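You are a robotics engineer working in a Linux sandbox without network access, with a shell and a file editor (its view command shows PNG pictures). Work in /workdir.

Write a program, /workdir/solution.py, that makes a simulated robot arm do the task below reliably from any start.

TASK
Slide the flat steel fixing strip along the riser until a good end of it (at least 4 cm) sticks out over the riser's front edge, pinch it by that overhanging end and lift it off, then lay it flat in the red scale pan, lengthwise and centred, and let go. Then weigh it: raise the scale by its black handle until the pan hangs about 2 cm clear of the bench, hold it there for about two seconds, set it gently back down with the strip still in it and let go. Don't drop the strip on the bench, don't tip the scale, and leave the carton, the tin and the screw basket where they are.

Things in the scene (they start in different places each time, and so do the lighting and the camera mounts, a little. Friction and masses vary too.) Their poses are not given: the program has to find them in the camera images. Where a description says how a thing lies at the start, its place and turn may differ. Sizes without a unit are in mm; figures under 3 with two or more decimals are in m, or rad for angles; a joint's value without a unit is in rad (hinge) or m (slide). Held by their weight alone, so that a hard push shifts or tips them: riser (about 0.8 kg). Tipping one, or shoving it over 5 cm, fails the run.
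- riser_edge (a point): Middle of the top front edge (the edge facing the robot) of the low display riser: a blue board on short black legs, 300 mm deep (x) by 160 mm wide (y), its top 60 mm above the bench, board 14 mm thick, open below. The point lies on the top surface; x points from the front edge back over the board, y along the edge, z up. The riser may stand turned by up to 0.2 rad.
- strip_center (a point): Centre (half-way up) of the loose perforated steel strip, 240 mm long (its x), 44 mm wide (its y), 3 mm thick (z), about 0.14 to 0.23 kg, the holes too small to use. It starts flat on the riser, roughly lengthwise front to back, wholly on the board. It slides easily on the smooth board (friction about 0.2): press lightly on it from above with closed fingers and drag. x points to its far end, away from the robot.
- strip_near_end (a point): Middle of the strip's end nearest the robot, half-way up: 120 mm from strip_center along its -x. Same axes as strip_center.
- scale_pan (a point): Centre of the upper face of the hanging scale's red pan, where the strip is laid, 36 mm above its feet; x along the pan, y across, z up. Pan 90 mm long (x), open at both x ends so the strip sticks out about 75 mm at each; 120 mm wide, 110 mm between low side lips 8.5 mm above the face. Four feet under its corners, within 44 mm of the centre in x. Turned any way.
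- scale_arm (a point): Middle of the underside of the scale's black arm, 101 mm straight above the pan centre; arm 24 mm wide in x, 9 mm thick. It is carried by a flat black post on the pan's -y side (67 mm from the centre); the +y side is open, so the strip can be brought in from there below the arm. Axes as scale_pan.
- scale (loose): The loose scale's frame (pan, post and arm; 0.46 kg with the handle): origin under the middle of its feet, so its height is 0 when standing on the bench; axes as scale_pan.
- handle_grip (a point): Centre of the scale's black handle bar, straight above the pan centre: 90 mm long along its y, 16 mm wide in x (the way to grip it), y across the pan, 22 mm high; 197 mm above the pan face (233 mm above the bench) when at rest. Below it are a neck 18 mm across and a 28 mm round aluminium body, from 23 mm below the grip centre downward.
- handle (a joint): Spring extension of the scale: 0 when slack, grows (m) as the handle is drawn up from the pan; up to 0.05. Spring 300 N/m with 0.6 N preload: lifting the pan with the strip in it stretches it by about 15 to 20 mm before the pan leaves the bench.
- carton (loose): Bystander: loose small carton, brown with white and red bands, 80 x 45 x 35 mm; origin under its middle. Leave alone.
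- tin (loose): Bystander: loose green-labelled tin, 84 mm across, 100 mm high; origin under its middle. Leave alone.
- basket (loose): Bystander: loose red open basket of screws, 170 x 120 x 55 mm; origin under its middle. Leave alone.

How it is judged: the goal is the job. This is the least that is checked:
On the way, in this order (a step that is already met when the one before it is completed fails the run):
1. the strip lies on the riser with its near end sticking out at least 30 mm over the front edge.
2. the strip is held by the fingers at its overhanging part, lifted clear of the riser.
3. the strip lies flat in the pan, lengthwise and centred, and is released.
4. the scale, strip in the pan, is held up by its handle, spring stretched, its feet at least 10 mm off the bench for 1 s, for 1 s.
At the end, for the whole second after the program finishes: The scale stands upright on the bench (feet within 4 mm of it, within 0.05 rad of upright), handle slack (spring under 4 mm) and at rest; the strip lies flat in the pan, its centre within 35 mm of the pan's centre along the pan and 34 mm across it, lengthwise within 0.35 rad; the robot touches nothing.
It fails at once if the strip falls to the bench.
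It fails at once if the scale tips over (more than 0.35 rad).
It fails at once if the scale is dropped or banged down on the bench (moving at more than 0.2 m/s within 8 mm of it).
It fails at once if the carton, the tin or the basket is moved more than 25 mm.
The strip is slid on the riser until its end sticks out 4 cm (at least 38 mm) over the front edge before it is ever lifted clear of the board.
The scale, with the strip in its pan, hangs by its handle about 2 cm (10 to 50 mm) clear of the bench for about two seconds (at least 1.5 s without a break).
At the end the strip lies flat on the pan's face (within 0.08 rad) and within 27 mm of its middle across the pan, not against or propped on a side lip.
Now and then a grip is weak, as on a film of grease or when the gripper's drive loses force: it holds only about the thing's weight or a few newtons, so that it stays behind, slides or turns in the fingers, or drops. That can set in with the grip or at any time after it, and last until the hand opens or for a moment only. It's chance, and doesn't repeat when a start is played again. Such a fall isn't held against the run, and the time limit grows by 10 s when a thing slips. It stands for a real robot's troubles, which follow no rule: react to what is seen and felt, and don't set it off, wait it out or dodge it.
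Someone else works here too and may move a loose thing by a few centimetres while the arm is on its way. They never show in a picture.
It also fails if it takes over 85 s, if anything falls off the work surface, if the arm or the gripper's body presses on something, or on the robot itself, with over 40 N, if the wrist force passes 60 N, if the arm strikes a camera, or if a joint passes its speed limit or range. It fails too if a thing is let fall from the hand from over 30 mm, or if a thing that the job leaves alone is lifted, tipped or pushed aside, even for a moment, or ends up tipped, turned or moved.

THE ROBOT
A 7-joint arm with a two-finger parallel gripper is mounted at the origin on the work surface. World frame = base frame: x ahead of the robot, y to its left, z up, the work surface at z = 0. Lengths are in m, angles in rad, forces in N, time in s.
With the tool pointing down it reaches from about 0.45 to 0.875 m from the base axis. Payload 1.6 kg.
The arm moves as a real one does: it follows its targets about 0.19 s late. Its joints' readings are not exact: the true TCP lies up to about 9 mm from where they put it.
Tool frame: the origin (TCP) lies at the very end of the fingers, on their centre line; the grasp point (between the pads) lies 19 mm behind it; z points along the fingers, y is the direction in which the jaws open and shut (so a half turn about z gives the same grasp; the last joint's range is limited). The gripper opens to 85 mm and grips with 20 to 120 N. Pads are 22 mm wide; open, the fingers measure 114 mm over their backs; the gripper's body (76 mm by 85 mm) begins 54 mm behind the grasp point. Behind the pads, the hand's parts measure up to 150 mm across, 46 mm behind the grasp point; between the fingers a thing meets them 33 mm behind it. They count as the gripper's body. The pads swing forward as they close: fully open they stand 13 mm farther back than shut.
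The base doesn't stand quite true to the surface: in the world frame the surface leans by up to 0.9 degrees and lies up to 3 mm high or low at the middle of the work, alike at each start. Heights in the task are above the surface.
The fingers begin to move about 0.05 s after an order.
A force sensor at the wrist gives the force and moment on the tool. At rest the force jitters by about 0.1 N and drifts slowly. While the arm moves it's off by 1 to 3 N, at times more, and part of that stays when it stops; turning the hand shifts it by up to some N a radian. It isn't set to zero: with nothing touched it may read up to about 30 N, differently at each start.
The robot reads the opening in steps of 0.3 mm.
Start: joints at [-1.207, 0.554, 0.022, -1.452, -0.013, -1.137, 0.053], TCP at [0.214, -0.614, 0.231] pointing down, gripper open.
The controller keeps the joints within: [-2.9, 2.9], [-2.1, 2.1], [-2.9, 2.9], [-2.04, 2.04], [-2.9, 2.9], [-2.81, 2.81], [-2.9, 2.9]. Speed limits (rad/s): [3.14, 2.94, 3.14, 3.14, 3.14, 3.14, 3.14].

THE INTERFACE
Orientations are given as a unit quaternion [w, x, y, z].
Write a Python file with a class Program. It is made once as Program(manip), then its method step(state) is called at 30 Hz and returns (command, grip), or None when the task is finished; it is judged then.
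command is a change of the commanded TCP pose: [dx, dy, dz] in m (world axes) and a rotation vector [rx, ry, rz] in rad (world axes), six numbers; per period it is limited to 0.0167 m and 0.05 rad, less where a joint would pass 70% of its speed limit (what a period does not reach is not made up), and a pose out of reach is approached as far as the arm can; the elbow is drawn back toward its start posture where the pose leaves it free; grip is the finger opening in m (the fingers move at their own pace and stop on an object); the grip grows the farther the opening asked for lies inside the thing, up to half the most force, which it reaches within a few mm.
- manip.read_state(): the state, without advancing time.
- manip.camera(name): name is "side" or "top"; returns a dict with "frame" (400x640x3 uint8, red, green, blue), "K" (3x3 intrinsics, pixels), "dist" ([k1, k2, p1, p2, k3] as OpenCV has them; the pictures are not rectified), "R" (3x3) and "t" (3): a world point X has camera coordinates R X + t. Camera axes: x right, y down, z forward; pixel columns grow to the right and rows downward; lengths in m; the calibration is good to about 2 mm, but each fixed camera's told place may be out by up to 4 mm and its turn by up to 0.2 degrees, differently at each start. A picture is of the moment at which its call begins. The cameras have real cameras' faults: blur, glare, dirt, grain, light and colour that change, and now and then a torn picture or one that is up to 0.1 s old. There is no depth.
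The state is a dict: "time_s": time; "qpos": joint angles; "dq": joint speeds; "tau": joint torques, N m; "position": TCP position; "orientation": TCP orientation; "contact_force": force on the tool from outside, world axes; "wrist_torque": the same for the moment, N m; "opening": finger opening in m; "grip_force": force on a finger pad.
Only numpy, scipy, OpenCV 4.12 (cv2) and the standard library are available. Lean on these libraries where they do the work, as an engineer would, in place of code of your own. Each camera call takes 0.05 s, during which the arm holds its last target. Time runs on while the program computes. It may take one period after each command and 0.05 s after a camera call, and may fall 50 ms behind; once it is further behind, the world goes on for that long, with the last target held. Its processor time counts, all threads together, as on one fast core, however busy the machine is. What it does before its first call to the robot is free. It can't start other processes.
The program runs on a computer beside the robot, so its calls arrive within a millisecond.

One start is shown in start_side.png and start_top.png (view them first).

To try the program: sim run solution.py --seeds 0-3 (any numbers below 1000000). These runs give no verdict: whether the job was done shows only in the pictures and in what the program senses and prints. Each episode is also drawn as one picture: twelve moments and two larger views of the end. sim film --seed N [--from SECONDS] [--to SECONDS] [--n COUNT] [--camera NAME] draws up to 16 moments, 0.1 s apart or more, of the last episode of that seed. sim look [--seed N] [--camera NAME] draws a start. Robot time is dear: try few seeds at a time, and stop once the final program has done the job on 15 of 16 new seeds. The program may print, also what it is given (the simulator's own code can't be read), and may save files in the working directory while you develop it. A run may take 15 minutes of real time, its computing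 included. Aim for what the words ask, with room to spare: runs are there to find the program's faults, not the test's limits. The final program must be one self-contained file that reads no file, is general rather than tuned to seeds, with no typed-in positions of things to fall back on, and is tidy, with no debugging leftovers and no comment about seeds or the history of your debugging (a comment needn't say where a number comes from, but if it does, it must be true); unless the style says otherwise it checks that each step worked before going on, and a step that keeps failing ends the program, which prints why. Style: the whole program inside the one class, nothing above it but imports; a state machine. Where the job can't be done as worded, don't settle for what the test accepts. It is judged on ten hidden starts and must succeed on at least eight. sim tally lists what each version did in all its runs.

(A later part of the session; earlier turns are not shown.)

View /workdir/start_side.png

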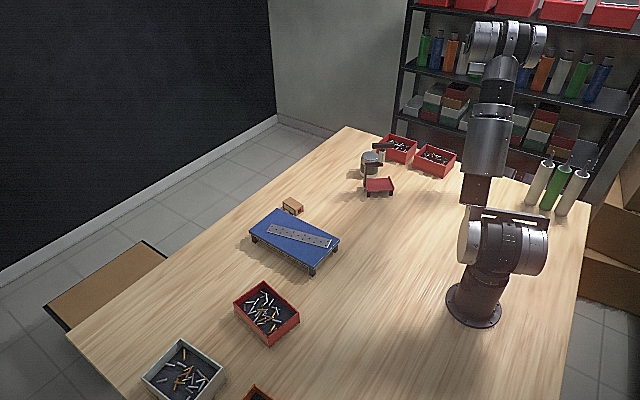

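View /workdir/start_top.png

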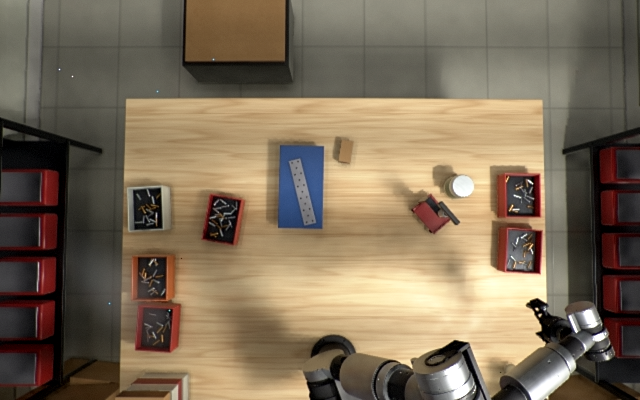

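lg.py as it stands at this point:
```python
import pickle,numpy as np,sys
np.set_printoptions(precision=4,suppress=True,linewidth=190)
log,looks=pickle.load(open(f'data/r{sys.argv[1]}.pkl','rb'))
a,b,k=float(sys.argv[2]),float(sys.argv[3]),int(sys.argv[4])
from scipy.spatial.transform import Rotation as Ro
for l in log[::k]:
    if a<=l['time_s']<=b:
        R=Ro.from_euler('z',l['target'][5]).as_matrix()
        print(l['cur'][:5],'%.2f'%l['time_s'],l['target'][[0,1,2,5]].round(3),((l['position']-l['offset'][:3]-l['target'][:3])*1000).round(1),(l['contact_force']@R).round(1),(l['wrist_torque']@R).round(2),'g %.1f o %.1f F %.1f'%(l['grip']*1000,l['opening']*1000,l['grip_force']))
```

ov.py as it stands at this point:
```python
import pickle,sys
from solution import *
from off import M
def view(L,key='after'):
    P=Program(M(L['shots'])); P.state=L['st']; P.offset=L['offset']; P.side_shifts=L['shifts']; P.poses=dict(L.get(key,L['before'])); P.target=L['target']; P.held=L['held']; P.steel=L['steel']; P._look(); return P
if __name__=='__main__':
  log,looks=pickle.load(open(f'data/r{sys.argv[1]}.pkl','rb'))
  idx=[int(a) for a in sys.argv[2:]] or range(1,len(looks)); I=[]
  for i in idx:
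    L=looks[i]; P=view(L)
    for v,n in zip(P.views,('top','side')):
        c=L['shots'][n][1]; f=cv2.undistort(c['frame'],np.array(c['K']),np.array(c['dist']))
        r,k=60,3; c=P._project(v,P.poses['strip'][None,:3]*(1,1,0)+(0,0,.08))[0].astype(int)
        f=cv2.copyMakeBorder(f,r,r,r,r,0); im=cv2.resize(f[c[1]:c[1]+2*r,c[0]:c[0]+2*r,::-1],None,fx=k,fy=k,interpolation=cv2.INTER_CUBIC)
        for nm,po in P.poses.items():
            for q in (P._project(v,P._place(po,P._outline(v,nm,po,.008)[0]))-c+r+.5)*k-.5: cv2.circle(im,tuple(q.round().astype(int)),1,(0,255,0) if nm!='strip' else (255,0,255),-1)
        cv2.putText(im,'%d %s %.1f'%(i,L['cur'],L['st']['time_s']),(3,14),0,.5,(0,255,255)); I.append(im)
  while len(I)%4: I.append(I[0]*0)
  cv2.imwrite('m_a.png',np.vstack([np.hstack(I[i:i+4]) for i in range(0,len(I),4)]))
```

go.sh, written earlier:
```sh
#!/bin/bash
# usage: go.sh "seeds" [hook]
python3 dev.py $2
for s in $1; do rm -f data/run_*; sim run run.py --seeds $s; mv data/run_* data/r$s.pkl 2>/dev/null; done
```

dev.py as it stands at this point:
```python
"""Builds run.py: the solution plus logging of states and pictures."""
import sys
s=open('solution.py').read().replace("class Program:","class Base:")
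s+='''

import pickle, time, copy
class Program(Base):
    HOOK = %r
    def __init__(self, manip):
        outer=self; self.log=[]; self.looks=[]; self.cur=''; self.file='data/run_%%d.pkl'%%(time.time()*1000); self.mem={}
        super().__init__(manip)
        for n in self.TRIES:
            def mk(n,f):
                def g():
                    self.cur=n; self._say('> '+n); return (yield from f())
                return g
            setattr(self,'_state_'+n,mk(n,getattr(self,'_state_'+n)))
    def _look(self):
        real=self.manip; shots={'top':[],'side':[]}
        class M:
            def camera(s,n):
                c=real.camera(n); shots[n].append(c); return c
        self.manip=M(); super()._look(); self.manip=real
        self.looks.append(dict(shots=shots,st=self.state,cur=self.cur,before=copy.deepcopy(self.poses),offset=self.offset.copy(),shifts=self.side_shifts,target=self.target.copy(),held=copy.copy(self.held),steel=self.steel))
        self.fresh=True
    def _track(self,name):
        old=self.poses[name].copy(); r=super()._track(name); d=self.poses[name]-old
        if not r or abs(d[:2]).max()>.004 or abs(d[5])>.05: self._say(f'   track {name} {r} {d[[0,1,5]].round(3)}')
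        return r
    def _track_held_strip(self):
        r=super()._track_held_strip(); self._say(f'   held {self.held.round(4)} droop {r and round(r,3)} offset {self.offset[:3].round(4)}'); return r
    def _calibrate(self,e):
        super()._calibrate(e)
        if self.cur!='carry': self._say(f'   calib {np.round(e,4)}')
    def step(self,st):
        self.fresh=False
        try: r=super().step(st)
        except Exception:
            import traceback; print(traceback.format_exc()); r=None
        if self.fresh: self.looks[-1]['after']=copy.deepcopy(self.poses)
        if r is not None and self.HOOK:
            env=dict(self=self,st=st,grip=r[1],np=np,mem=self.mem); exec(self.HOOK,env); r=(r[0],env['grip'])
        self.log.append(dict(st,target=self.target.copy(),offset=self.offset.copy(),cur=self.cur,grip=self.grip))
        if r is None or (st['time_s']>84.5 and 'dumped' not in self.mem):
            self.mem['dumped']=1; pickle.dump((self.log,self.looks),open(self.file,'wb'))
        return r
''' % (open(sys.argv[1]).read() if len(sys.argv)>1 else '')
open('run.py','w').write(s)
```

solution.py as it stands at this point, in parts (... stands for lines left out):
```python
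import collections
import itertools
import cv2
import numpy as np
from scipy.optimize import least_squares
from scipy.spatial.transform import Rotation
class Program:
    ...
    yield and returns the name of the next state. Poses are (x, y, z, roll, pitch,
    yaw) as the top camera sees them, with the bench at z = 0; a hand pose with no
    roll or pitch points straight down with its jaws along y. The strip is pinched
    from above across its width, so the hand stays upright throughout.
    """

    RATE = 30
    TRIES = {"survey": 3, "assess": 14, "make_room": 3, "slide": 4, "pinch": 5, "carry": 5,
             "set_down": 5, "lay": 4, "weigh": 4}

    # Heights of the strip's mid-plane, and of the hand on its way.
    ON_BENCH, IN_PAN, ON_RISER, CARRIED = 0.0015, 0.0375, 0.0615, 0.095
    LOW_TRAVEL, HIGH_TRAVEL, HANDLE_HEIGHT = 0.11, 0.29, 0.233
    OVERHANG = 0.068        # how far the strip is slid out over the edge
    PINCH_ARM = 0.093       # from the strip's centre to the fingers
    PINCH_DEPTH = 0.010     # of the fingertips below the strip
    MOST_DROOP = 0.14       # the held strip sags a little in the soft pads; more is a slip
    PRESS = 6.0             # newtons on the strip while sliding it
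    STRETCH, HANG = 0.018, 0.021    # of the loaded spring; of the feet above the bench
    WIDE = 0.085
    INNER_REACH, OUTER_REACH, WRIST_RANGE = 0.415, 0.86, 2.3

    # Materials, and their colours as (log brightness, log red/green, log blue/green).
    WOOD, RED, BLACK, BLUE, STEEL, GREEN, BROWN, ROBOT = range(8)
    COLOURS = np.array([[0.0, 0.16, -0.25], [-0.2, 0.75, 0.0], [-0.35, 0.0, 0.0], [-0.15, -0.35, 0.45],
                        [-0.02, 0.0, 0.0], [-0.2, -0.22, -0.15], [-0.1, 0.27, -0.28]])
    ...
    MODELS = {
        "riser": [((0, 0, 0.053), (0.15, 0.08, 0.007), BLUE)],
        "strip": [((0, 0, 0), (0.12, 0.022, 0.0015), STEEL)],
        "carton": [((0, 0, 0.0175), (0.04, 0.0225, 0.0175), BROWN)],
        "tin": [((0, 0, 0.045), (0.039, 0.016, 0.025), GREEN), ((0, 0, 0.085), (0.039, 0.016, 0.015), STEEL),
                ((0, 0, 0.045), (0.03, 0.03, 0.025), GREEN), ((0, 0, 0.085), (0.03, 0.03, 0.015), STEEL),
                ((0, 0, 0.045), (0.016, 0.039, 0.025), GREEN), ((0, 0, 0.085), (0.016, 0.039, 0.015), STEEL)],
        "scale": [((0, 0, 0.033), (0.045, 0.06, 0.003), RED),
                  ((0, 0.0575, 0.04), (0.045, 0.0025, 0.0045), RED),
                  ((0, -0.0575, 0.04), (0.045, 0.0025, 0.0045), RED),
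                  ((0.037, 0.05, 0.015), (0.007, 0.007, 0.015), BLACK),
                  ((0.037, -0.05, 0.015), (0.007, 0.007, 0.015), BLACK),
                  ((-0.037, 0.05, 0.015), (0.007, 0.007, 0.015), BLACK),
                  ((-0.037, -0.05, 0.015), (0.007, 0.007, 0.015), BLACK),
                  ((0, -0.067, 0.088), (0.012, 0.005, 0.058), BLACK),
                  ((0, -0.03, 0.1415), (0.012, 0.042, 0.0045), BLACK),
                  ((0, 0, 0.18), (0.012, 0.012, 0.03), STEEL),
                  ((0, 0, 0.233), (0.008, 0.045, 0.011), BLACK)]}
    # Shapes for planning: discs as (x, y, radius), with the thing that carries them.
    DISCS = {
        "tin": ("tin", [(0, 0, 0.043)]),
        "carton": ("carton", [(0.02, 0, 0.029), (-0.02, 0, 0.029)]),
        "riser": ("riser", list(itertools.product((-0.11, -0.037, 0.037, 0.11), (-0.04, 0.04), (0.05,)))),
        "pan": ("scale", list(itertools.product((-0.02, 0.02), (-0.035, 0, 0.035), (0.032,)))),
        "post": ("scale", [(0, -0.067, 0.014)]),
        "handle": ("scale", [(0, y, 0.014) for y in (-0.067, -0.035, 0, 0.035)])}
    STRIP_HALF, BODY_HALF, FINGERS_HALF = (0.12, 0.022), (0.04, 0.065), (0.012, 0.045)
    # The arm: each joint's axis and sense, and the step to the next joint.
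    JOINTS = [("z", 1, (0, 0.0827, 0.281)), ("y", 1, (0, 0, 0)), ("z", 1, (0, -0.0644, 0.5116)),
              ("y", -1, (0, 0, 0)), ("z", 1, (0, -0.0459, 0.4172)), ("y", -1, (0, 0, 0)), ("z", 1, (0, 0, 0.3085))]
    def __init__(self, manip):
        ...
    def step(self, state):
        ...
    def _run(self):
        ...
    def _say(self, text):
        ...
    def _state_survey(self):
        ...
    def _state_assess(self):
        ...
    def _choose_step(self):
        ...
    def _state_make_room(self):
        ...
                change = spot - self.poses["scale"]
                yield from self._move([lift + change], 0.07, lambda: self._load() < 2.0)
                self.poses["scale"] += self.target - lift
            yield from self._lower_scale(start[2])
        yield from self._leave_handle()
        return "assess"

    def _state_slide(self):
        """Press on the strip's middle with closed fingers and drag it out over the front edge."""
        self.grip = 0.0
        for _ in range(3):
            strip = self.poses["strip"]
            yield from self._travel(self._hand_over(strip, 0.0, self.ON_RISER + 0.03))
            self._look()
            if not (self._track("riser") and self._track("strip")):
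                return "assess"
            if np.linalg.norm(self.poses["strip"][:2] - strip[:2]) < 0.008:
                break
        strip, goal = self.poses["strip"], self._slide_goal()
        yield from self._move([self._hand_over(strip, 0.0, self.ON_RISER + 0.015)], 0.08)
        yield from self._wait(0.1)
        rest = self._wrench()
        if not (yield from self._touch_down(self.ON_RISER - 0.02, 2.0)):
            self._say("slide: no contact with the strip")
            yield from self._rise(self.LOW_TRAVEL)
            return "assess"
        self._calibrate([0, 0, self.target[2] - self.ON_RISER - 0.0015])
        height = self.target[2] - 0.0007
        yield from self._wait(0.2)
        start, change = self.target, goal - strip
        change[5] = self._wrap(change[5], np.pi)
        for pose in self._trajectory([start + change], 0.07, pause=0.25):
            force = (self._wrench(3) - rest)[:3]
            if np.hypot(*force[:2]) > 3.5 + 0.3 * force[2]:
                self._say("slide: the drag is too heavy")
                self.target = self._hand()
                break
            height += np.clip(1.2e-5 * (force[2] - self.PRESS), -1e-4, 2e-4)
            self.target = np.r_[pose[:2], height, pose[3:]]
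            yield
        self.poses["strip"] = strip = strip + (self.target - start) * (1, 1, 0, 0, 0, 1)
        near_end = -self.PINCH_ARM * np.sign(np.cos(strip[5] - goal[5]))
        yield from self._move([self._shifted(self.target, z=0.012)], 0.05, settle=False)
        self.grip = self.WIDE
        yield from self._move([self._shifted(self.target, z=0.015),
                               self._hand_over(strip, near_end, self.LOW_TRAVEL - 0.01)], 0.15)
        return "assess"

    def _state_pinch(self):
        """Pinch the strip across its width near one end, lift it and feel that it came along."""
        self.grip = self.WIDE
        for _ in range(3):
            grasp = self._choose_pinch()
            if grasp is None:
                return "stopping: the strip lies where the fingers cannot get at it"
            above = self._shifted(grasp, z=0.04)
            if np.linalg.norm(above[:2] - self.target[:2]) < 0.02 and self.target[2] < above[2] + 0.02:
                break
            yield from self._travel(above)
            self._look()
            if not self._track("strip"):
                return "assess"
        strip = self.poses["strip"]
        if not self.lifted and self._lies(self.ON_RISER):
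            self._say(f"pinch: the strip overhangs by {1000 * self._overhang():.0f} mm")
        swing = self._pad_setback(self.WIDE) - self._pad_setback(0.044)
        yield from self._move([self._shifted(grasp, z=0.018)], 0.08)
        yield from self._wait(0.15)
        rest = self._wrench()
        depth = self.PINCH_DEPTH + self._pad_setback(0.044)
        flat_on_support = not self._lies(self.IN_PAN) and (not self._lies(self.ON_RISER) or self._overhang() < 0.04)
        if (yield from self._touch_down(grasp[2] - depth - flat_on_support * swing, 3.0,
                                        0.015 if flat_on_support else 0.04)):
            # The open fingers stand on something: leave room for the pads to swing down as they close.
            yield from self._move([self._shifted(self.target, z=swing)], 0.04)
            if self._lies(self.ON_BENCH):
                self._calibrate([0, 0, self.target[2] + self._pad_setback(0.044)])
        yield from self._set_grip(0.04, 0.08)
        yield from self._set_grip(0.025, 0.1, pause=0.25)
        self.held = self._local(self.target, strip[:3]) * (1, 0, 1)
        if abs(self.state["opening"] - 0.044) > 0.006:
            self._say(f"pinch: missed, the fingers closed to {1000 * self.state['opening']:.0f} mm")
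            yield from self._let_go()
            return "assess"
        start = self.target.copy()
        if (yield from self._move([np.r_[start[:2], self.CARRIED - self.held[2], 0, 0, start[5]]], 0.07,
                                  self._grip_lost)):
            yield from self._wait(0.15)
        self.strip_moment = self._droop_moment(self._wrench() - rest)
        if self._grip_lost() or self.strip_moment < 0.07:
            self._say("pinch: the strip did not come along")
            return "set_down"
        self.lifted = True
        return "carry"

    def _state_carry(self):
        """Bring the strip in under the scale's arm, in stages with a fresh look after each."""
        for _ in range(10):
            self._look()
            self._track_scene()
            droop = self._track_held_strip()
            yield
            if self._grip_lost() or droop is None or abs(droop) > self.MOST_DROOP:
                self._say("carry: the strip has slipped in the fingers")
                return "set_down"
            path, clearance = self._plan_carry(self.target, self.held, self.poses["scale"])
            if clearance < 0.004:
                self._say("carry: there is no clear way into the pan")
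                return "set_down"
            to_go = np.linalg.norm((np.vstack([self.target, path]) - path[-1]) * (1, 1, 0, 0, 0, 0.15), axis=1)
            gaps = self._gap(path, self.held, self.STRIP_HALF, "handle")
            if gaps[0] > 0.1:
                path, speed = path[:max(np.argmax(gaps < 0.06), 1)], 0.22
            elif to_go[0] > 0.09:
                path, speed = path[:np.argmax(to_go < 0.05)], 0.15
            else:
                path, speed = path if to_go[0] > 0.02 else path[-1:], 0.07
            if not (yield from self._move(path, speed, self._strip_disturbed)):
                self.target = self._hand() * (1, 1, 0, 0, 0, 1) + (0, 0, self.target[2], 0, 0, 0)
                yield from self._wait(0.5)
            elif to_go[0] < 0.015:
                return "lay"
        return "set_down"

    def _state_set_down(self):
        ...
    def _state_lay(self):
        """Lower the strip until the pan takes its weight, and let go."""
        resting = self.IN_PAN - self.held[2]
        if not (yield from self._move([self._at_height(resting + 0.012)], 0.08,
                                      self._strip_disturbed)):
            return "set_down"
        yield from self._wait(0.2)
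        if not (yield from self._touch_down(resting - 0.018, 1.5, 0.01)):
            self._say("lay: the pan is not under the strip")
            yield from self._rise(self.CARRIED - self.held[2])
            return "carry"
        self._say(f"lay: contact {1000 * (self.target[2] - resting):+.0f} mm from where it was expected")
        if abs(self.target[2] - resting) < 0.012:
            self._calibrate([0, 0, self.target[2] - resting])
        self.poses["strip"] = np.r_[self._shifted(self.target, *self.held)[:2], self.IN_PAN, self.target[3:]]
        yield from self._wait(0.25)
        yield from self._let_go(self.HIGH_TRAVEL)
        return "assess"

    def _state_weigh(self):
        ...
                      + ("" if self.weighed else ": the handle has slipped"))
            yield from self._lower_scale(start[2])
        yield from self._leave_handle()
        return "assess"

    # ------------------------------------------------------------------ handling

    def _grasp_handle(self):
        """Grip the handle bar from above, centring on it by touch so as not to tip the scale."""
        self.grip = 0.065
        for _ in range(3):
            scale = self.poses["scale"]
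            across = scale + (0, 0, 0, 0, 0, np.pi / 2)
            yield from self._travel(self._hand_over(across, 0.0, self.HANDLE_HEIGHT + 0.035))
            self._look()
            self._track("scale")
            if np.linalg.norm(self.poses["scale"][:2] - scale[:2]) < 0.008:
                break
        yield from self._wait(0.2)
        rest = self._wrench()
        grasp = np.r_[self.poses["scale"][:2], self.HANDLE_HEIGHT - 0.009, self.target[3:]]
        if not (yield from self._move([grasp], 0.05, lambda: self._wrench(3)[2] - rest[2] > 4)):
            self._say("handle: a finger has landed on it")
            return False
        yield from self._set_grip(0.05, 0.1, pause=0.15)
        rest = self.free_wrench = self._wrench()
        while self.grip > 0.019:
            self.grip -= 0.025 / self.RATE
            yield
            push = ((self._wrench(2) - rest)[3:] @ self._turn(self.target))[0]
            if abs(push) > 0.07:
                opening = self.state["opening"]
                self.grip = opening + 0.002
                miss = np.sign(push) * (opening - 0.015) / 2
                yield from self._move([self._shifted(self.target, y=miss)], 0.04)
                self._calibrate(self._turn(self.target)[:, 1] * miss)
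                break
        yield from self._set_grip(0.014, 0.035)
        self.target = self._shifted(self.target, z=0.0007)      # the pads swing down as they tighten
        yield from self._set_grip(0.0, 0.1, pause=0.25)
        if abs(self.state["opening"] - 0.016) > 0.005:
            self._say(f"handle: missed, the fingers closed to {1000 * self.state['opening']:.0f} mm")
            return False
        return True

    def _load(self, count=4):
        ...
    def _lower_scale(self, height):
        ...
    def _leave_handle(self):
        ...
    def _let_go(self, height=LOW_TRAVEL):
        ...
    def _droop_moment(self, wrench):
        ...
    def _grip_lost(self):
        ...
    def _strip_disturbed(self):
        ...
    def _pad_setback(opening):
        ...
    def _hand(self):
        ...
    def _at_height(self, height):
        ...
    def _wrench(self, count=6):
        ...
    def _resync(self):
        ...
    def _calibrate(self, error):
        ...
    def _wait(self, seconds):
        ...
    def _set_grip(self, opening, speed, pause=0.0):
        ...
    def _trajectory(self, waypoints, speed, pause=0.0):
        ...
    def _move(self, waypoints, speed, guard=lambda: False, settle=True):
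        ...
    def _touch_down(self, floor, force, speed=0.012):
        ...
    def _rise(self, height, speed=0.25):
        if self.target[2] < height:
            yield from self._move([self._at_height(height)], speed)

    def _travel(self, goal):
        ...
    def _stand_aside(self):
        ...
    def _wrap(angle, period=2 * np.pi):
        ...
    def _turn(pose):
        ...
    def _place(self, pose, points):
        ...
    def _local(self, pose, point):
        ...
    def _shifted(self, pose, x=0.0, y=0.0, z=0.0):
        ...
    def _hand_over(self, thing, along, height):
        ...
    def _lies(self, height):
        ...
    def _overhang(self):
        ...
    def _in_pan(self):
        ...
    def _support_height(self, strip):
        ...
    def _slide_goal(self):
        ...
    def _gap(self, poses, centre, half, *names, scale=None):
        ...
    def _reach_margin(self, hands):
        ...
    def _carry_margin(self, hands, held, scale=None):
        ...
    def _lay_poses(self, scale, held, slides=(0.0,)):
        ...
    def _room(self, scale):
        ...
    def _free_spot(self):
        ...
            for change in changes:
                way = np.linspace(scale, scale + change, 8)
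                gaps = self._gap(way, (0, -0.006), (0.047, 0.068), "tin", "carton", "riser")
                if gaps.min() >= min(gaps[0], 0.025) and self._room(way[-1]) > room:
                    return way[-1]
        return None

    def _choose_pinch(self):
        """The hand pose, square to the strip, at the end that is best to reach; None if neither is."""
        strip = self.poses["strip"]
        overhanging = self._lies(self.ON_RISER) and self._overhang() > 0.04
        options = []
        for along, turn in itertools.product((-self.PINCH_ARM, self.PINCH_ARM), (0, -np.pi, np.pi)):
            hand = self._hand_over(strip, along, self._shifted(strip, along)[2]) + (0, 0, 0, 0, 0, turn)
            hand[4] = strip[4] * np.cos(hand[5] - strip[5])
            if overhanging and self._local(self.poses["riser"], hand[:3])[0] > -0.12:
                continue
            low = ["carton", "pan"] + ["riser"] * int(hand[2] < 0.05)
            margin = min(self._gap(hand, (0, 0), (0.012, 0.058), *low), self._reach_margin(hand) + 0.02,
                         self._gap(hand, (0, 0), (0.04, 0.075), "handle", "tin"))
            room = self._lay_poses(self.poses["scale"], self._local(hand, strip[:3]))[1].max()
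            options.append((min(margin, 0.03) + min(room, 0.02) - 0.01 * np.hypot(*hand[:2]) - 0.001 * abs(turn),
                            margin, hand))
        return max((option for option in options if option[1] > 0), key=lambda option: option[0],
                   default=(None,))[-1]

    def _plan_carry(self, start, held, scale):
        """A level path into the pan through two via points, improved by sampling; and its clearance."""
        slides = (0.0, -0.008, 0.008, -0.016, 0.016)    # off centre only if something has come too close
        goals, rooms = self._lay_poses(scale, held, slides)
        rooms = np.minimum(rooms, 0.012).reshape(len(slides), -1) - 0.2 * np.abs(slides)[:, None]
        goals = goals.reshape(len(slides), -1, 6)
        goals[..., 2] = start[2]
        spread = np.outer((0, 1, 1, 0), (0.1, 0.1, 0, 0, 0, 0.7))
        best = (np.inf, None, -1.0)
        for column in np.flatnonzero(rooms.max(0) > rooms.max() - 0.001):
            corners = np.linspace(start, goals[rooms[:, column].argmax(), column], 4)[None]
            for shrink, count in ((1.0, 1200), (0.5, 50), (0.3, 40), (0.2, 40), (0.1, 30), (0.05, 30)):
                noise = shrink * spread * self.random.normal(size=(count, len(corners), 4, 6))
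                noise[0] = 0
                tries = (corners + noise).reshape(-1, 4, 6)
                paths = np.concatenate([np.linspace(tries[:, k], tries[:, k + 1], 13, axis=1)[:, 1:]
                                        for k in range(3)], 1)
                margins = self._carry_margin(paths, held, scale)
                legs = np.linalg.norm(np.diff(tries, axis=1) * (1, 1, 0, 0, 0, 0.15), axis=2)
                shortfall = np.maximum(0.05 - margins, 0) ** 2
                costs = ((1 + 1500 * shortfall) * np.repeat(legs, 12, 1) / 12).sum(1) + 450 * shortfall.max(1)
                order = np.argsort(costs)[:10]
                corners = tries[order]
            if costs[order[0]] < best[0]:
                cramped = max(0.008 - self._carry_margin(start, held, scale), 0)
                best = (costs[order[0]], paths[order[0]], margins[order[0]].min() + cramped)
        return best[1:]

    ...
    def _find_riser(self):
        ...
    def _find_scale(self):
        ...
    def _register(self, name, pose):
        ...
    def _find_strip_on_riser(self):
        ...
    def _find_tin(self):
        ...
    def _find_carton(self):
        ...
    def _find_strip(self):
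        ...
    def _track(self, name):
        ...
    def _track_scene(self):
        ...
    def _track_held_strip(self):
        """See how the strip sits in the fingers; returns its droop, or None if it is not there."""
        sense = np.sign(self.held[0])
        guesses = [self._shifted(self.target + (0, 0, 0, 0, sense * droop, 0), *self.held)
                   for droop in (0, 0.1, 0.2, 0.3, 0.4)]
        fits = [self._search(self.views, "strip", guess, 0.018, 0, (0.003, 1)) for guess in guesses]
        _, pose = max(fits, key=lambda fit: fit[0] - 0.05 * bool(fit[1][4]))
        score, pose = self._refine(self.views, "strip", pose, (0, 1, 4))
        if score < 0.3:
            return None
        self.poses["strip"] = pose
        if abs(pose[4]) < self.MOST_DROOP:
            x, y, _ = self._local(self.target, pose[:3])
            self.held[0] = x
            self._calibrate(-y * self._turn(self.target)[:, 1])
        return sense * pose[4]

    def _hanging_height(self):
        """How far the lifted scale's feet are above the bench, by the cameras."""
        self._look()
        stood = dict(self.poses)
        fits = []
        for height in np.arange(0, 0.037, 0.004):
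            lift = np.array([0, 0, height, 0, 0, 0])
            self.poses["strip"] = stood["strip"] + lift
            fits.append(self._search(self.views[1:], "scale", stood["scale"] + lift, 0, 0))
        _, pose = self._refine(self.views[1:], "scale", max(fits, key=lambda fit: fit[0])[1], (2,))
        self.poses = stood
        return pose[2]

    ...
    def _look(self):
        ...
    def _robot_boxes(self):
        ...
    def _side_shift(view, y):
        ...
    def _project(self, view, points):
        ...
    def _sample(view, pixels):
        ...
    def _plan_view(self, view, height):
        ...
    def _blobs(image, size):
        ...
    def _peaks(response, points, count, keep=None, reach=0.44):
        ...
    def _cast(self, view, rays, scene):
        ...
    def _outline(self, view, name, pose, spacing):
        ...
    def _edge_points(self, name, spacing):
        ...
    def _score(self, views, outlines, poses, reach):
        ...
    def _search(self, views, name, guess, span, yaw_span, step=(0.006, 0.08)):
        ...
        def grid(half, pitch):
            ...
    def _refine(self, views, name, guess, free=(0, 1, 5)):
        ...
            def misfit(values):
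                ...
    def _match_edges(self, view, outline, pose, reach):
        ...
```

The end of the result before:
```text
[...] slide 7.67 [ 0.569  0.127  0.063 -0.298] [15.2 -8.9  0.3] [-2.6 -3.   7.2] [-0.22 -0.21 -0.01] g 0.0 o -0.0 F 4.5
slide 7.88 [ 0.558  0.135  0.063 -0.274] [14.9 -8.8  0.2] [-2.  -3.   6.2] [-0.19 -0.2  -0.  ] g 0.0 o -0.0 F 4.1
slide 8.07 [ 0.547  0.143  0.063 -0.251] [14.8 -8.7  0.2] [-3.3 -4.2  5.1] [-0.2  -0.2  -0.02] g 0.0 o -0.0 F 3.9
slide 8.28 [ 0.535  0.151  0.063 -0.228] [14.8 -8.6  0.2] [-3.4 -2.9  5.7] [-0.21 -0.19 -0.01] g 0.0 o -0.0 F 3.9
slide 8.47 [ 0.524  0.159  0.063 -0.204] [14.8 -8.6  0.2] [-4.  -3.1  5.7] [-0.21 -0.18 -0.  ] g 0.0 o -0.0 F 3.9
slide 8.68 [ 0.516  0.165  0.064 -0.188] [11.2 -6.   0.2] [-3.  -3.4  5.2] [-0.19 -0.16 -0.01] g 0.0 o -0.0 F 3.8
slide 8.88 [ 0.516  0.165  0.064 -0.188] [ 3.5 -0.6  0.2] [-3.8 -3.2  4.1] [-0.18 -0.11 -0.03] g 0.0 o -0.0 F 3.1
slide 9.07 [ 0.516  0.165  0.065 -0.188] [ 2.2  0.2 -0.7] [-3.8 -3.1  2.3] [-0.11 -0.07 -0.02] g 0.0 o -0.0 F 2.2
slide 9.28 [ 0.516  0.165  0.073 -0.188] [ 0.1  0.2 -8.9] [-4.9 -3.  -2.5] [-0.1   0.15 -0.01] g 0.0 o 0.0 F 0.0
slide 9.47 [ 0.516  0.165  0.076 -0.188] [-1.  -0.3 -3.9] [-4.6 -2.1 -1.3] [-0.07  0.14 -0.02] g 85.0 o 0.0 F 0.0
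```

```bash
cd /workdir; cat > ed.py <<'E'
import re
s=open('solution.py').read()
def rep(a,b):
    global s
    assert s.count(a)==1,(s.count(a),a)
    s=s.replace(a,b)
def between(a,b,new):
    global s
    i=s.index(a); j=s.index(b,i); s=s[:i]+new+s[j:]
def save(): open('solution.py','w').write(s)
E
python3 - <<'E'
from ed import *
between("    def _state_slide","    def _state_pinch",'''    def _state_slide(self):
        """Press on the strip's middle with closed fingers and drag it out over the front edge."""
        self.grip = 0.0
        for _ in range(3):
            strip = self.poses["strip"]
            yield from self._travel(self._hand_over(strip, 0.0, self.ON_RISER + 0.03))
            self._look()
            if not (self._track("riser") and self._track("strip")):
                return "assess"
            if np.linalg.norm(self.poses["strip"][:2] - strip[:2]) < 0.008:
                break
        change = self._slide_goal() - self.poses["strip"]
        change[5] = self._wrap(change[5], np.pi)
        yield from self._drag(self._hand_over(self.poses["strip"], 0.0, self.ON_RISER), change, 5.5)
        self.grip = self.WIDE
        strip = self.poses["strip"]
        near_end = -self.PINCH_ARM * np.sign(np.cos(strip[5] - self.poses["riser"][5]))
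        yield from self._move([self._shifted(self.target, z=0.015),
                               self._hand_over(strip, near_end, self.LOW_TRAVEL - 0.01)], 0.15)
        return "assess"

    def _state_pull_clear(self):
        """Drag a fallen strip out of a spot that is too tight for the open fingers."""
        pull = self._choose_pull()
        if pull is None:
            return "stopping: the strip lies where the fingers cannot get at it"
        self.grip = 0.0
        yield from self._travel(self._shifted(pull[0], z=0.04))
        yield from self._drag(*pull, 20.0)
        yield from self._rise(self.LOW_TRAVEL)
        return "assess"

''')
rep('''    def _grasp_handle(self):''','''    def _drag(self, press, change, most_pull):
        """Press the closed fingers on the strip at a pose and move it by a change of pose."""
        yield from self._move([self._shifted(press, z=0.015)], 0.08)
        yield from self._wait(0.1)
        rest = self._wrench()
        if not (yield from self._touch_down(press[2] - 0.02, 2.0)):
            self._say("drag: no contact with the strip")
            return
        if not self.poses["strip"][4]:
            self._calibrate([0, 0, self.target[2] - press[2] - 0.0015])
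        start, height = self.target, self.target[2] - 0.0007
        yield from self._wait(0.2)
        for pose in self._trajectory([start + change], 0.07, pause=0.25):
            force = (self._wrench(3) - rest)[:3]
            if np.hypot(*force[:2]) > max(most_pull, 0.55 * force[2]):
                self._say("drag: too heavy, something is in the way")
                self.target = self._hand()
                break
            height += np.clip(1.2e-5 * (force[2] - self.PRESS), -1e-4, 2e-4)
            self.target = np.r_[pose[:2], height, pose[3:]]
            yield
        self.poses["strip"] = self.poses["strip"] + (self.target - start) * (1, 1, 0, 0, 0, 1)
        yield from self._move([self._shifted(self.target, z=0.012)], 0.05, settle=False)

    def _grasp_handle(self):''')
rep('''            grasp = self._choose_pinch()
            if grasp is None:
                return "stopping: the strip lies where the fingers cannot get at it"
''','''            grasp = self._choose_pinch(self.poses["strip"])
            if grasp is None:
                return "pull_clear"
''')
rep('"slide": 4, "pinch": 5, "carry": 5,\n             "set_down": 5,','"slide": 4, "pinch": 7, "carry": 5,\n             "set_down": 5, "pull_clear": 3,')
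between("    def _choose_pinch","    def _plan_carry",'''    def _choose_pinch(self, strip, least=0.0):
        """The hand pose, square to the strip, at the end that is best to reach; None if neither is."""
        under_pan = strip[2] < 0.01 and self._gap(strip, (0, 0), self.STRIP_HALF, "pan") < -0.005
        overhanging = self._lies(self.ON_RISER) and self._overhang() > 0.04
        best = (-np.inf, None)
        for along, turn in itertools.product((-self.PINCH_ARM, self.PINCH_ARM), (0, -np.pi, np.pi)):
            hand = self._hand_over(strip, along, self._shifted(strip, along)[2]) + (0, 0, 0, 0, 0, turn)
            hand[4] = strip[4] * np.cos(hand[5] - strip[5])
            if under_pan or (overhanging and self._local(self.poses["riser"], hand[:3])[0] > -0.12):
                continue
            low = ("carton", "pan", "riser") if hand[2] < 0.05 else ()
            margin = min(self._gap(hand, (0, 0), (0.014, 0.066), *low), self._reach_margin(hand) + 0.02,
                         self._gap(hand, (0, 0), (0.04, 0.075), "handle", "tin"))
            if margin > least:
                room = self._lay_poses(self.poses["scale"], self._local(hand, strip[:3]))[1].max()
                merit = min(margin, 0.03) + min(room, 0.02) - 0.01 * np.hypot(*hand[:2]) - 0.001 * abs(turn)
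                best = max(best, (merit, hand), key=lambda option: option[0])
        return best[1]

    def _choose_pull(self):
        """Where to press on a hemmed-in strip, and the shortest move that frees one of its ends."""
        strip, obstacles = self.poses["strip"], ("riser", "carton", "pan", "tin")
        moves = sorted(itertools.product(np.arange(-0.16, 0.161, 0.02), (0, -0.02, 0.02, -0.04, 0.04)),
                       key=lambda move: abs(move[0]) + 2 * abs(move[1]))
        for x, y in moves:
            change = (self._shifted(strip, x, y) - strip) * (1, 1, 0, 0, 0, 0)
            way = np.linspace(0, change, 8)
            gaps = np.array([self._gap(strip + way, (0, 0), self.STRIP_HALF, name) for name in obstacles])
            if ((gaps.min(1) < np.minimum(gaps[:, 0] - 0.001, 0.015)).any()
                    or self._choose_pinch(strip + change, 0.012) is None):
                continue
            for along in np.sign(x + 1e-6) * np.array([0.05, 0.09, 0.0, -0.05]):
                spot = self._shifted(strip, along)
                press = self._hand_over(spot * (1, 1, 1, 0, 0, 1) + (0, 0, 0, 0, 0, np.pi / 2), 0.0, spot[2])
                if min(self._gap(press + way, (0, 0), (0.02, 0.05), *obstacles).min(),
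                       self._gap(press + way, (0, 0), self.BODY_HALF, "handle", "tin").min(),
                       self._reach_margin(press + way).min()) > 0.002:
                    return press, change
        return None

''')
rep("list(itertools.product((-0.11, -0.037, 0.037, 0.11), (-0.04, 0.04), (0.05,)))","list(itertools.product(np.linspace(-0.125, 0.125, 9), (-0.055, 0, 0.055), (0.028,)))")
rep("OVERHANG = 0.068 ","OVERHANG = 0.074 ")
rep("MOST_DROOP = 0.14 ","MOST_DROOP = 0.19 ")
rep("""            droop = self._track_held_strip()
            yield
            if self._grip_lost() or droop is None or abs(droop) > self.MOST_DROOP:""","""            yield
            if self._grip_lost() or not self._track_held_strip():""")
rep('''returns its droop, or None if it is not there."""''','''returns whether it is still there and about level."""''')
between("        if score < 0.3:\n            return None","    def _hanging_height",'''        x, y, _ = self._local(self.target, pose[:3])
        if score < 0.3 or abs(pose[4]) > self.MOST_DROOP:
            return False
        self.poses["strip"], self.held[0] = pose, x
        self._calibrate(-y * self._turn(self.target)[:, 1])
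        return True

''')
rep("""        if not (yield from self._move([self._at_height(resting + 0.012)], 0.08,
                                      self._strip_disturbed)):""","""        above, droop = self._at_height(resting + 0.012), self.poses["strip"][4]
        above[4] = np.clip(droop, -0.08, 0.08) - droop      # tilt the hand against any undue droop
        if not (yield from self._move([above], 0.08, self._strip_disturbed)):""")
rep("""self.IN_PAN, self.target[3:]]""","""self.IN_PAN, 0, 0, self.target[5]]""")
rep("""            yield from self._rise(self.CARRIED - self.held[2])
""","""            yield from self._move([self._at_height(self.CARRIED - self.held[2]) * (1, 1, 1, 0, 0, 1)], 0.1)
""")
rep("""            yield from self._move([self._at_height(height)], speed)""","""            yield from self._move([self._at_height(height)], speed)""")
rep("""                costs = ((1 + 1500 * shortfall) *""","""                over_carton = self._gap(paths, held, self.STRIP_HALF, "carton") < 0.02     # should the strip fall
                costs = ((1 + over_carton + 1500 * shortfall) *""")
rep("""np.repeat(legs, 12, 1) / 12).sum(1) + 450 * shortfall.max(1)""","""np.repeat(legs, 12, 1) / 12).sum(1)
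                costs += 450 * shortfall.max(1)""")
save()
d=open('dev.py').read()
d=d.replace("        self.looks.append(dict(shots=shots","        for n in shots:\n            a,b,c=(x['frame'] for x in shots[n]); shots[n]=[dict(shots[n][0],frame=np.maximum(np.minimum(a,b),np.minimum(np.maximum(a,b),c)))]*3\n        self.looks.append(dict(shots=shots")
d=d.replace("droop {r and round(r,3)}","{r} droop {self.poses[\"strip\"][4]:.3f}")
open('dev.py','w').write(d)
E
./go.sh "4 5" h_drop.py
```

```text
seed 4: ran (57.06 s, 2.46 s of it while the program computed)
  peaks (forces smoothed over 0.04 s; joint_speed as a share of its limit): {'wrist_N': 31.6, 'joint_speed': 0.41}
  printed:
      0.0 s  > survey
      0.8 s  > slide
      7.0 s     calib [ 0.      0.     -0.0022]
     11.0 s  > assess
     11.0 s     track strip True [ 0.005 -0.002 -0.24 ]
     11.5 s  > pinch
     12.3 s  pinch: the strip overhangs by 63 mm
     16.3 s  > carry
     16.7 s     held [ 0.0914 -0.      0.013 ] True droop 0.040 offset [ 0.0003  0.0006 -0.0022]
    HOOK drop
     18.9 s  carry: the strip has slipped in the fingers
     18.9 s  > set_down
     18.9 s  set_down: letting go to take a new grip
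     22.5 s  the strip is found at [ 0.568 -0.015  0.001  0.     0.     0.034]
     22.5 s  > pinch
     29.1 s     calib [ 0.      0.     -0.0006]
     31.9 s  > carry
     32.3 s     held [0.0918 0.     0.004 ] True droop 0.034 offset [ 0.0002  0.0021 -0.0028]
     34.4 s     held [0.0869 0.     0.004 ] True droop 0.027 offset [ 0.0052 -0.0063 -0.0028]
     35.5 s     track scale True [ 0.004 -0.005  0.016]
     36.0 s     held [0.0866 0.     0.004 ] True droop 0.135 offset [ 0.0012 -0.001  -0.0028]
     36.4 s  > lay
     39.0 s  lay: contact -2 mm from where it was expected
     39.0 s     calib [ 0.      0.     -0.0017]
     41.5 s  > assess
     42.0 s  the strip lies +1 mm along, -3 mm across, -0.00 rad in the pan
     42.0 s  > weigh
     47.2 s     calib [0.006  0.0047 0.    ]
     51.3 s  weigh: 7.2 N, feet 24 mm up
     55.2 s  > assess
     55.8 s  the strip lies +3 mm along, -2 mm across, +0.01 rad in the pan
     55.8 s  done: the strip is weighed and lies in the pan
seed 4 drawn, picture: /workdir/pics/film_27_4.png
1 run
seed 5: ran (62.49 s, 3.23 s of it while the program computed)
  peaks (forces smoothed over 0.04 s; joint_speed as a share of its limit): {'wrist_N': 11.34, 'joint_speed': 0.28}
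  printed:
      0.0 s  > survey
      0.9 s  > slide
      6.8 s     calib [ 0.      0.     -0.0025]
     10.4 s  > assess
     10.4 s     track strip True [ 0.009 -0.002 -0.379]
     11.1 s  > pinch
     12.0 s  pinch: the strip overhangs by 55 mm
     16.0 s  > carry
     16.4 s     held [0.0904 0.     0.013 ] True droop 0.042 offset [ 0.0007  0.0013 -0.0025]
     18.4 s     held [0.0865 0.     0.013 ] True droop 0.074 offset [-0.0007  0.0003 -0.0025]
    HOOK drop
     20.0 s  carry: the strip has slipped in the fingers
     20.0 s  > set_down
     20.0 s  set_down: letting go to take a new grip
     22.8 s  the strip is found at [ 0.531 -0.07   0.038  0.     0.     2.237]
     22.8 s  the strip lies -156 mm along, +40 mm across, +0.46 rad in the pan
     22.8 s  > pinch
     24.9 s     track strip True [-0.003  0.004  0.002]
     27.9 s  pinch: missed, the fingers closed to 25 mm
     29.8 s  > assess
     30.3 s  the strip lies -162 mm along, +36 mm across, +0.46 rad in the pan
     30.3 s  > pinch
     34.1 s  pinch: missed, the fingers closed to 25 mm
     36.0 s  > assess
     36.5 s  the strip lies -163 mm along, +35 mm across, +0.47 rad in the pan
     36.5 s  > pinch
     40.3 s  pinch: missed, the fingers closed to 25 mm
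     42.1 s  > assess
     42.6 s  the strip lies -162 mm along, +36 mm across, +0.46 rad in the pan
     42.6 s  > pinch
     46.4 s  pinch: missed, the fingers closed to 25 mm
     48.3 s  > assess
     48.8 s  the strip lies -163 mm along, +35 mm across, +0.47 rad in the pan
     48.8 s  > pinch
     52.5 s  pinch: missed, the fingers closed to 25 mm
     54.4 s  > assess
     54.9 s  the strip lies -162 mm along, +36 mm across, +0.46 rad in the pan
     54.9 s  > pinch
     58.7 s  pinch: missed, the fingers closed to 25 mm
     60.6 s  > assess
     61.1 s  the strip lies -163 mm along, +35 mm across, +0.46 rad in the pan
     61.1 s  stopping: the step 'pinch' keeps failing
seed 5 drawn, picture: /workdir/pics/film_28_5.png
1 run
```

```bash
cd /workdir; python3 lg.py 4 26 32 4 | cut -c1-170; python3 ov.py 5 2 3 4 5 6 7 8 9; sim film --seed 5 --from 19 --to 21 --n 8
```

View /workdir/m_a.png

```text
pinch 26.08 [ 0.473 -0.018  0.019  0.038] [-0.4 -0.   0.2] [-5.2 -0.8 -2. ] [-0.    0.15 -0.01] g 85.0 o 85.1 F 0.0
pinch 26.22 [ 0.473 -0.018  0.017  0.038] [ 0.  -0.   2.2] [-5.3 -0.8 -2.2] [-0.03  0.14 -0.03] g 85.0 o 85.1 F 0.0
pinch 26.35 [ 0.473 -0.018  0.015  0.038] [0.4 0.  3.5] [-5.6 -0.6 -2.5] [-0.02  0.14 -0.03] g 85.0 o 85.1 F 0.0
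pinch 26.48 [ 0.473 -0.018  0.013  0.038] [0.1 0.1 3.4] [-6.2 -0.9 -2.2] [-0.02  0.13 -0.03] g 85.0 o 85.1 F 0.0
pinch 26.62 [ 0.473 -0.018  0.011  0.038] [-0.1  0.   3.2] [-5.6 -0.8 -1.6] [-0.02  0.16 -0.02] g 85.0 o 85.1 F 0.0
pinch 26.75 [ 0.473 -0.018  0.009  0.038] [-0.1  0.   3.2] [-5.3 -0.9 -2.1] [-0.01  0.16 -0.03] g 85.0 o 85.1 F 0.0
pinch 26.88 [ 0.473 -0.018  0.007  0.038] [-0.1  0.   3.3] [-5.7 -0.7 -1.6] [-0.    0.17 -0.02] g 85.0 o 85.1 F 0.0
pinch 27.02 [ 0.473 -0.018  0.005  0.038] [-0.1  0.   3.3] [-5.4 -1.  -2.2] [-0.01  0.14 -0.03] g 85.0 o 85.1 F 0.0
pinch 27.15 [ 0.473 -0.018  0.003  0.038] [-0.1 -0.   3.3] [-5.4 -0.4 -1.8] [-0.    0.14 -0.03] g 85.0 o 85.1 F 0.0
pinch 27.28 [ 0.473 -0.018  0.001  0.038] [-0.1 -0.   3.2] [-5.5 -0.8 -1.7] [-0.01  0.15 -0.03] g 85.0 o 85.1 F 0.0
pinch 27.42 [ 0.473 -0.018 -0.001  0.038] [-0.1 -0.1  3.2] [-5.4 -0.8 -2. ] [ 0.    0.16 -0.04] g 85.0 o 85.1 F 0.0
pinch 27.55 [ 0.473 -0.018 -0.003  0.038] [-0.1 -0.1  3.2] [-5.3 -1.  -1.7] [-0.02  0.15 -0.04] g 85.0 o 85.1 F 0.0
pinch 27.68 [ 0.473 -0.018 -0.005  0.038] [-0.1 -0.1  3.2] [-5.4 -1.5 -1.6] [-0.02  0.13 -0.04] g 85.0 o 85.1 F 0.0
pinch 27.82 [ 0.473 -0.018 -0.007  0.038] [-0.1 -0.   3.2] [-5.3 -1.5 -1.6] [-0.02  0.15 -0.02] g 85.0 o 85.1 F 0.0
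pinch 27.95 [ 0.473 -0.018 -0.009  0.038] [-0.1 -0.   3.2] [-5.5 -1.2 -1.7] [-0.03  0.15 -0.02] g 85.0 o 85.1 F 0.0
pinch 28.08 [ 0.473 -0.018 -0.011  0.038] [-0.1 -0.   3.2] [-5.9 -1.1 -2.4] [-0.04  0.17 -0.02] g 85.0 o 85.1 F 0.0
pinch 28.22 [ 0.473 -0.018 -0.013  0.038] [-0.1 -0.   3.2] [-5.3 -1.  -2.5] [-0.02  0.14 -0.03] g 85.0 o 85.1 F 0.0
pinch 28.35 [ 0.473 -0.018 -0.015  0.038] [-0.1 -0.   3.2] [-5.3 -1.8 -1.8] [-0.04  0.15 -0.01] g 85.0 o 85.1 F 0.0
pinch 28.48 [ 0.473 -0.018 -0.017  0.038] [-0.1 -0.   3.2] [-5.2 -1.7 -2. ] [-0.    0.14 -0.03] g 85.0 o 85.1 F 0.1
pinch 28.62 [ 0.473 -0.018 -0.012  0.038] [-0.1  0.1 -1.7] [-7.9 -0.5 30.5] [1.61 0.55 0.09] g 85.0 o 85.1 F 16.2
pinch 28.75 [ 0.473 -0.018 -0.007  0.038] [-0.   0.  -6.5] [-6.  -2.8  2.4] [-0.08  0.34  0.03] g 85.0 o 85.1 F 2.1
pinch 28.88 [ 0.473 -0.018 -0.003  0.038] [-1.   0.1 -7.9] [-5.2 -1.  -2.2] [-0.03  0.16 -0.02] g 85.0 o 85.1 F 0.0
pinch 29.02 [ 0.473 -0.018 -0.003  0.038] [-1.1 -0.3 -3.2] [-5.2 -0.5 -2.1] [-0.01  0.15 -0.02] g 85.0 o 85.1 F 0.0
pinch 29.15 [ 0.473 -0.018 -0.003  0.038] [-0.3 -0.1 -0.6] [-5.1 -0.3 -2.4] [-0.02  0.12 -0.02] g 79.7 o 85.1 F 0.0
pinch 29.28 [ 0.473 -0.018 -0.003  0.038] [-0.3  0.1 -0.3] [-5.4 -1.  -2.8] [ 0.    0.14 -0.03] g 69.1 o 75.9 F 0.0
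pinch 29.42 [ 0.473 -0.018 -0.003  0.038] [-0.3  0.  -0.2] [-5.2 -1.  -2.8] [-0.02  0.14 -0.02] g 58.5 o 65.3 F 0.0
pinch 29.55 [ 0.473 -0.018 -0.003  0.038] [-0.2  0.  -0.2] [-5.1 -0.4 -2.2] [ 0.23  0.14 -0.02] g 47.9 o 54.7 F 0.7
pinch 29.68 [ 0.473 -0.018 -0.003  0.038] [-0.2  1.2  0.2] [-6.3 21.3 22.1] [4.96 0.37 0.01] g 37.0 o 44.2 F 12.6
pinch 29.82 [ 0.473 -0.018 -0.003  0.038] [-0.   2.2  1. ] [-8.   3.3  1.9] [0.9  0.69 0.05] g 25.0 o 40.9 F 60.4
pinch 29.95 [ 0.473 -0.018 -0.003  0.038] [0. 2. 1.] [-7.2  2.2  0.5] [0.7  0.51 0.05] g 25.0 o 40.9 F 60.3
pinch 30.08 [ 0.473 -0.018 -0.003  0.038] [0.8 1.  1.1] [-5.4 -0.8 -3.3] [0.01 0.16 0.02] g 25.0 o 40.9 F 60.4
pinch 30.22 [ 0.473 -0.018  0.     0.038] [ 0.8  0.9 -1.6] [-5.3 -0.6 -3.4] [0.05 0.17 0.02] g 25.0 o 40.9 F 60.5
pinch 30.35 [ 0.473 -0.018  0.009  0.038] [  0.7   0.3 -10.2] [-4.9 -0.  -4.1] [ 0.05  0.12 -0.01] g 25.0 o 40.9 F 60.5
pinch 30.48 [ 0.473 -0.018  0.018  0.038] [ -0.8  -0.6 -14.5] [-4.9 -0.1 -4.1] [-0.    0.22 -0.  ] g 25.0 o 40.9 F 60.5
pinch 30.62 [ 0.473 -0.018  0.028  0.038] [ -0.9  -0.5 -14.7] [-5.1 -0.9 -3.8] [-0.01  0.35 -0.04] g 25.0 o 40.6 F 60.5
pinch 30.75 [ 0.473 -0.018  0.037  0.038] [ -0.2  -0.2 -14.5] [-5.3 -1.4 -3. ] [ 0.01  0.29 -0.01] g 25.0 o 40.6 F 60.8
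pinch 30.88 [ 0.473 -0.018  0.046  0.038] [ -0.1  -0.1 -14.6] [-5.4 -1.4 -3.8] [-0.03  0.31 -0.03] g 25.0 o 40.6 F 60.7
pinch 31.02 [ 0.473 -0.018  0.056  0.038] [ -0.1  -0.  -14.7] [-5.8 -1.2 -4.9] [-0.02  0.32 -0.03] g 25.0 o 40.6 F 60.7
pinch 31.15 [ 0.473 -0.018  0.065  0.038] [ -0.1  -0.  -14.8] [-4.7 -0.4 -3.9] [-0.01  0.31 -0.03] g 25.0 o 40.6 F 60.7
pinch 31.28 [ 0.473 -0.018  0.074  0.038] [ -0.   -0.  -14.8] [-5.  -1.7 -3.8] [-0.02  0.31 -0.03] g 25.0 o 40.6 F 60.7
pinch 31.42 [ 0.473 -0.018  0.084  0.038] [ -0.   -0.  -14.8] [-5.2 -1.2 -4.4] [-0.01  0.33 -0.03] g 25.0 o 40.6 F 60.7
pinch 31.55 [ 0.473 -0.018  0.09   0.038] [ -0.   -0.  -12.1] [-5.3 -1.5 -4. ] [-0.03  0.33 -0.02] g 25.0 o 40.6 F 60.7
pinch 31.68 [ 0.473 -0.018  0.091  0.038] [ 0.2 -0.  -4.4] [-5.5 -0.9 -3.3] [-0.02  0.31 -0.02] g 25.0 o 40.6 F 60.7
pinch 31.82 [ 0.473 -0.018  0.091  0.038] [ 0.2  0.  -0.8] [-5.6 -1.  -3.9] [-0.03  0.32 -0.01] g 25.0 o 40.6 F 60.7
picture: /workdir/pics/part_0_5.png
```

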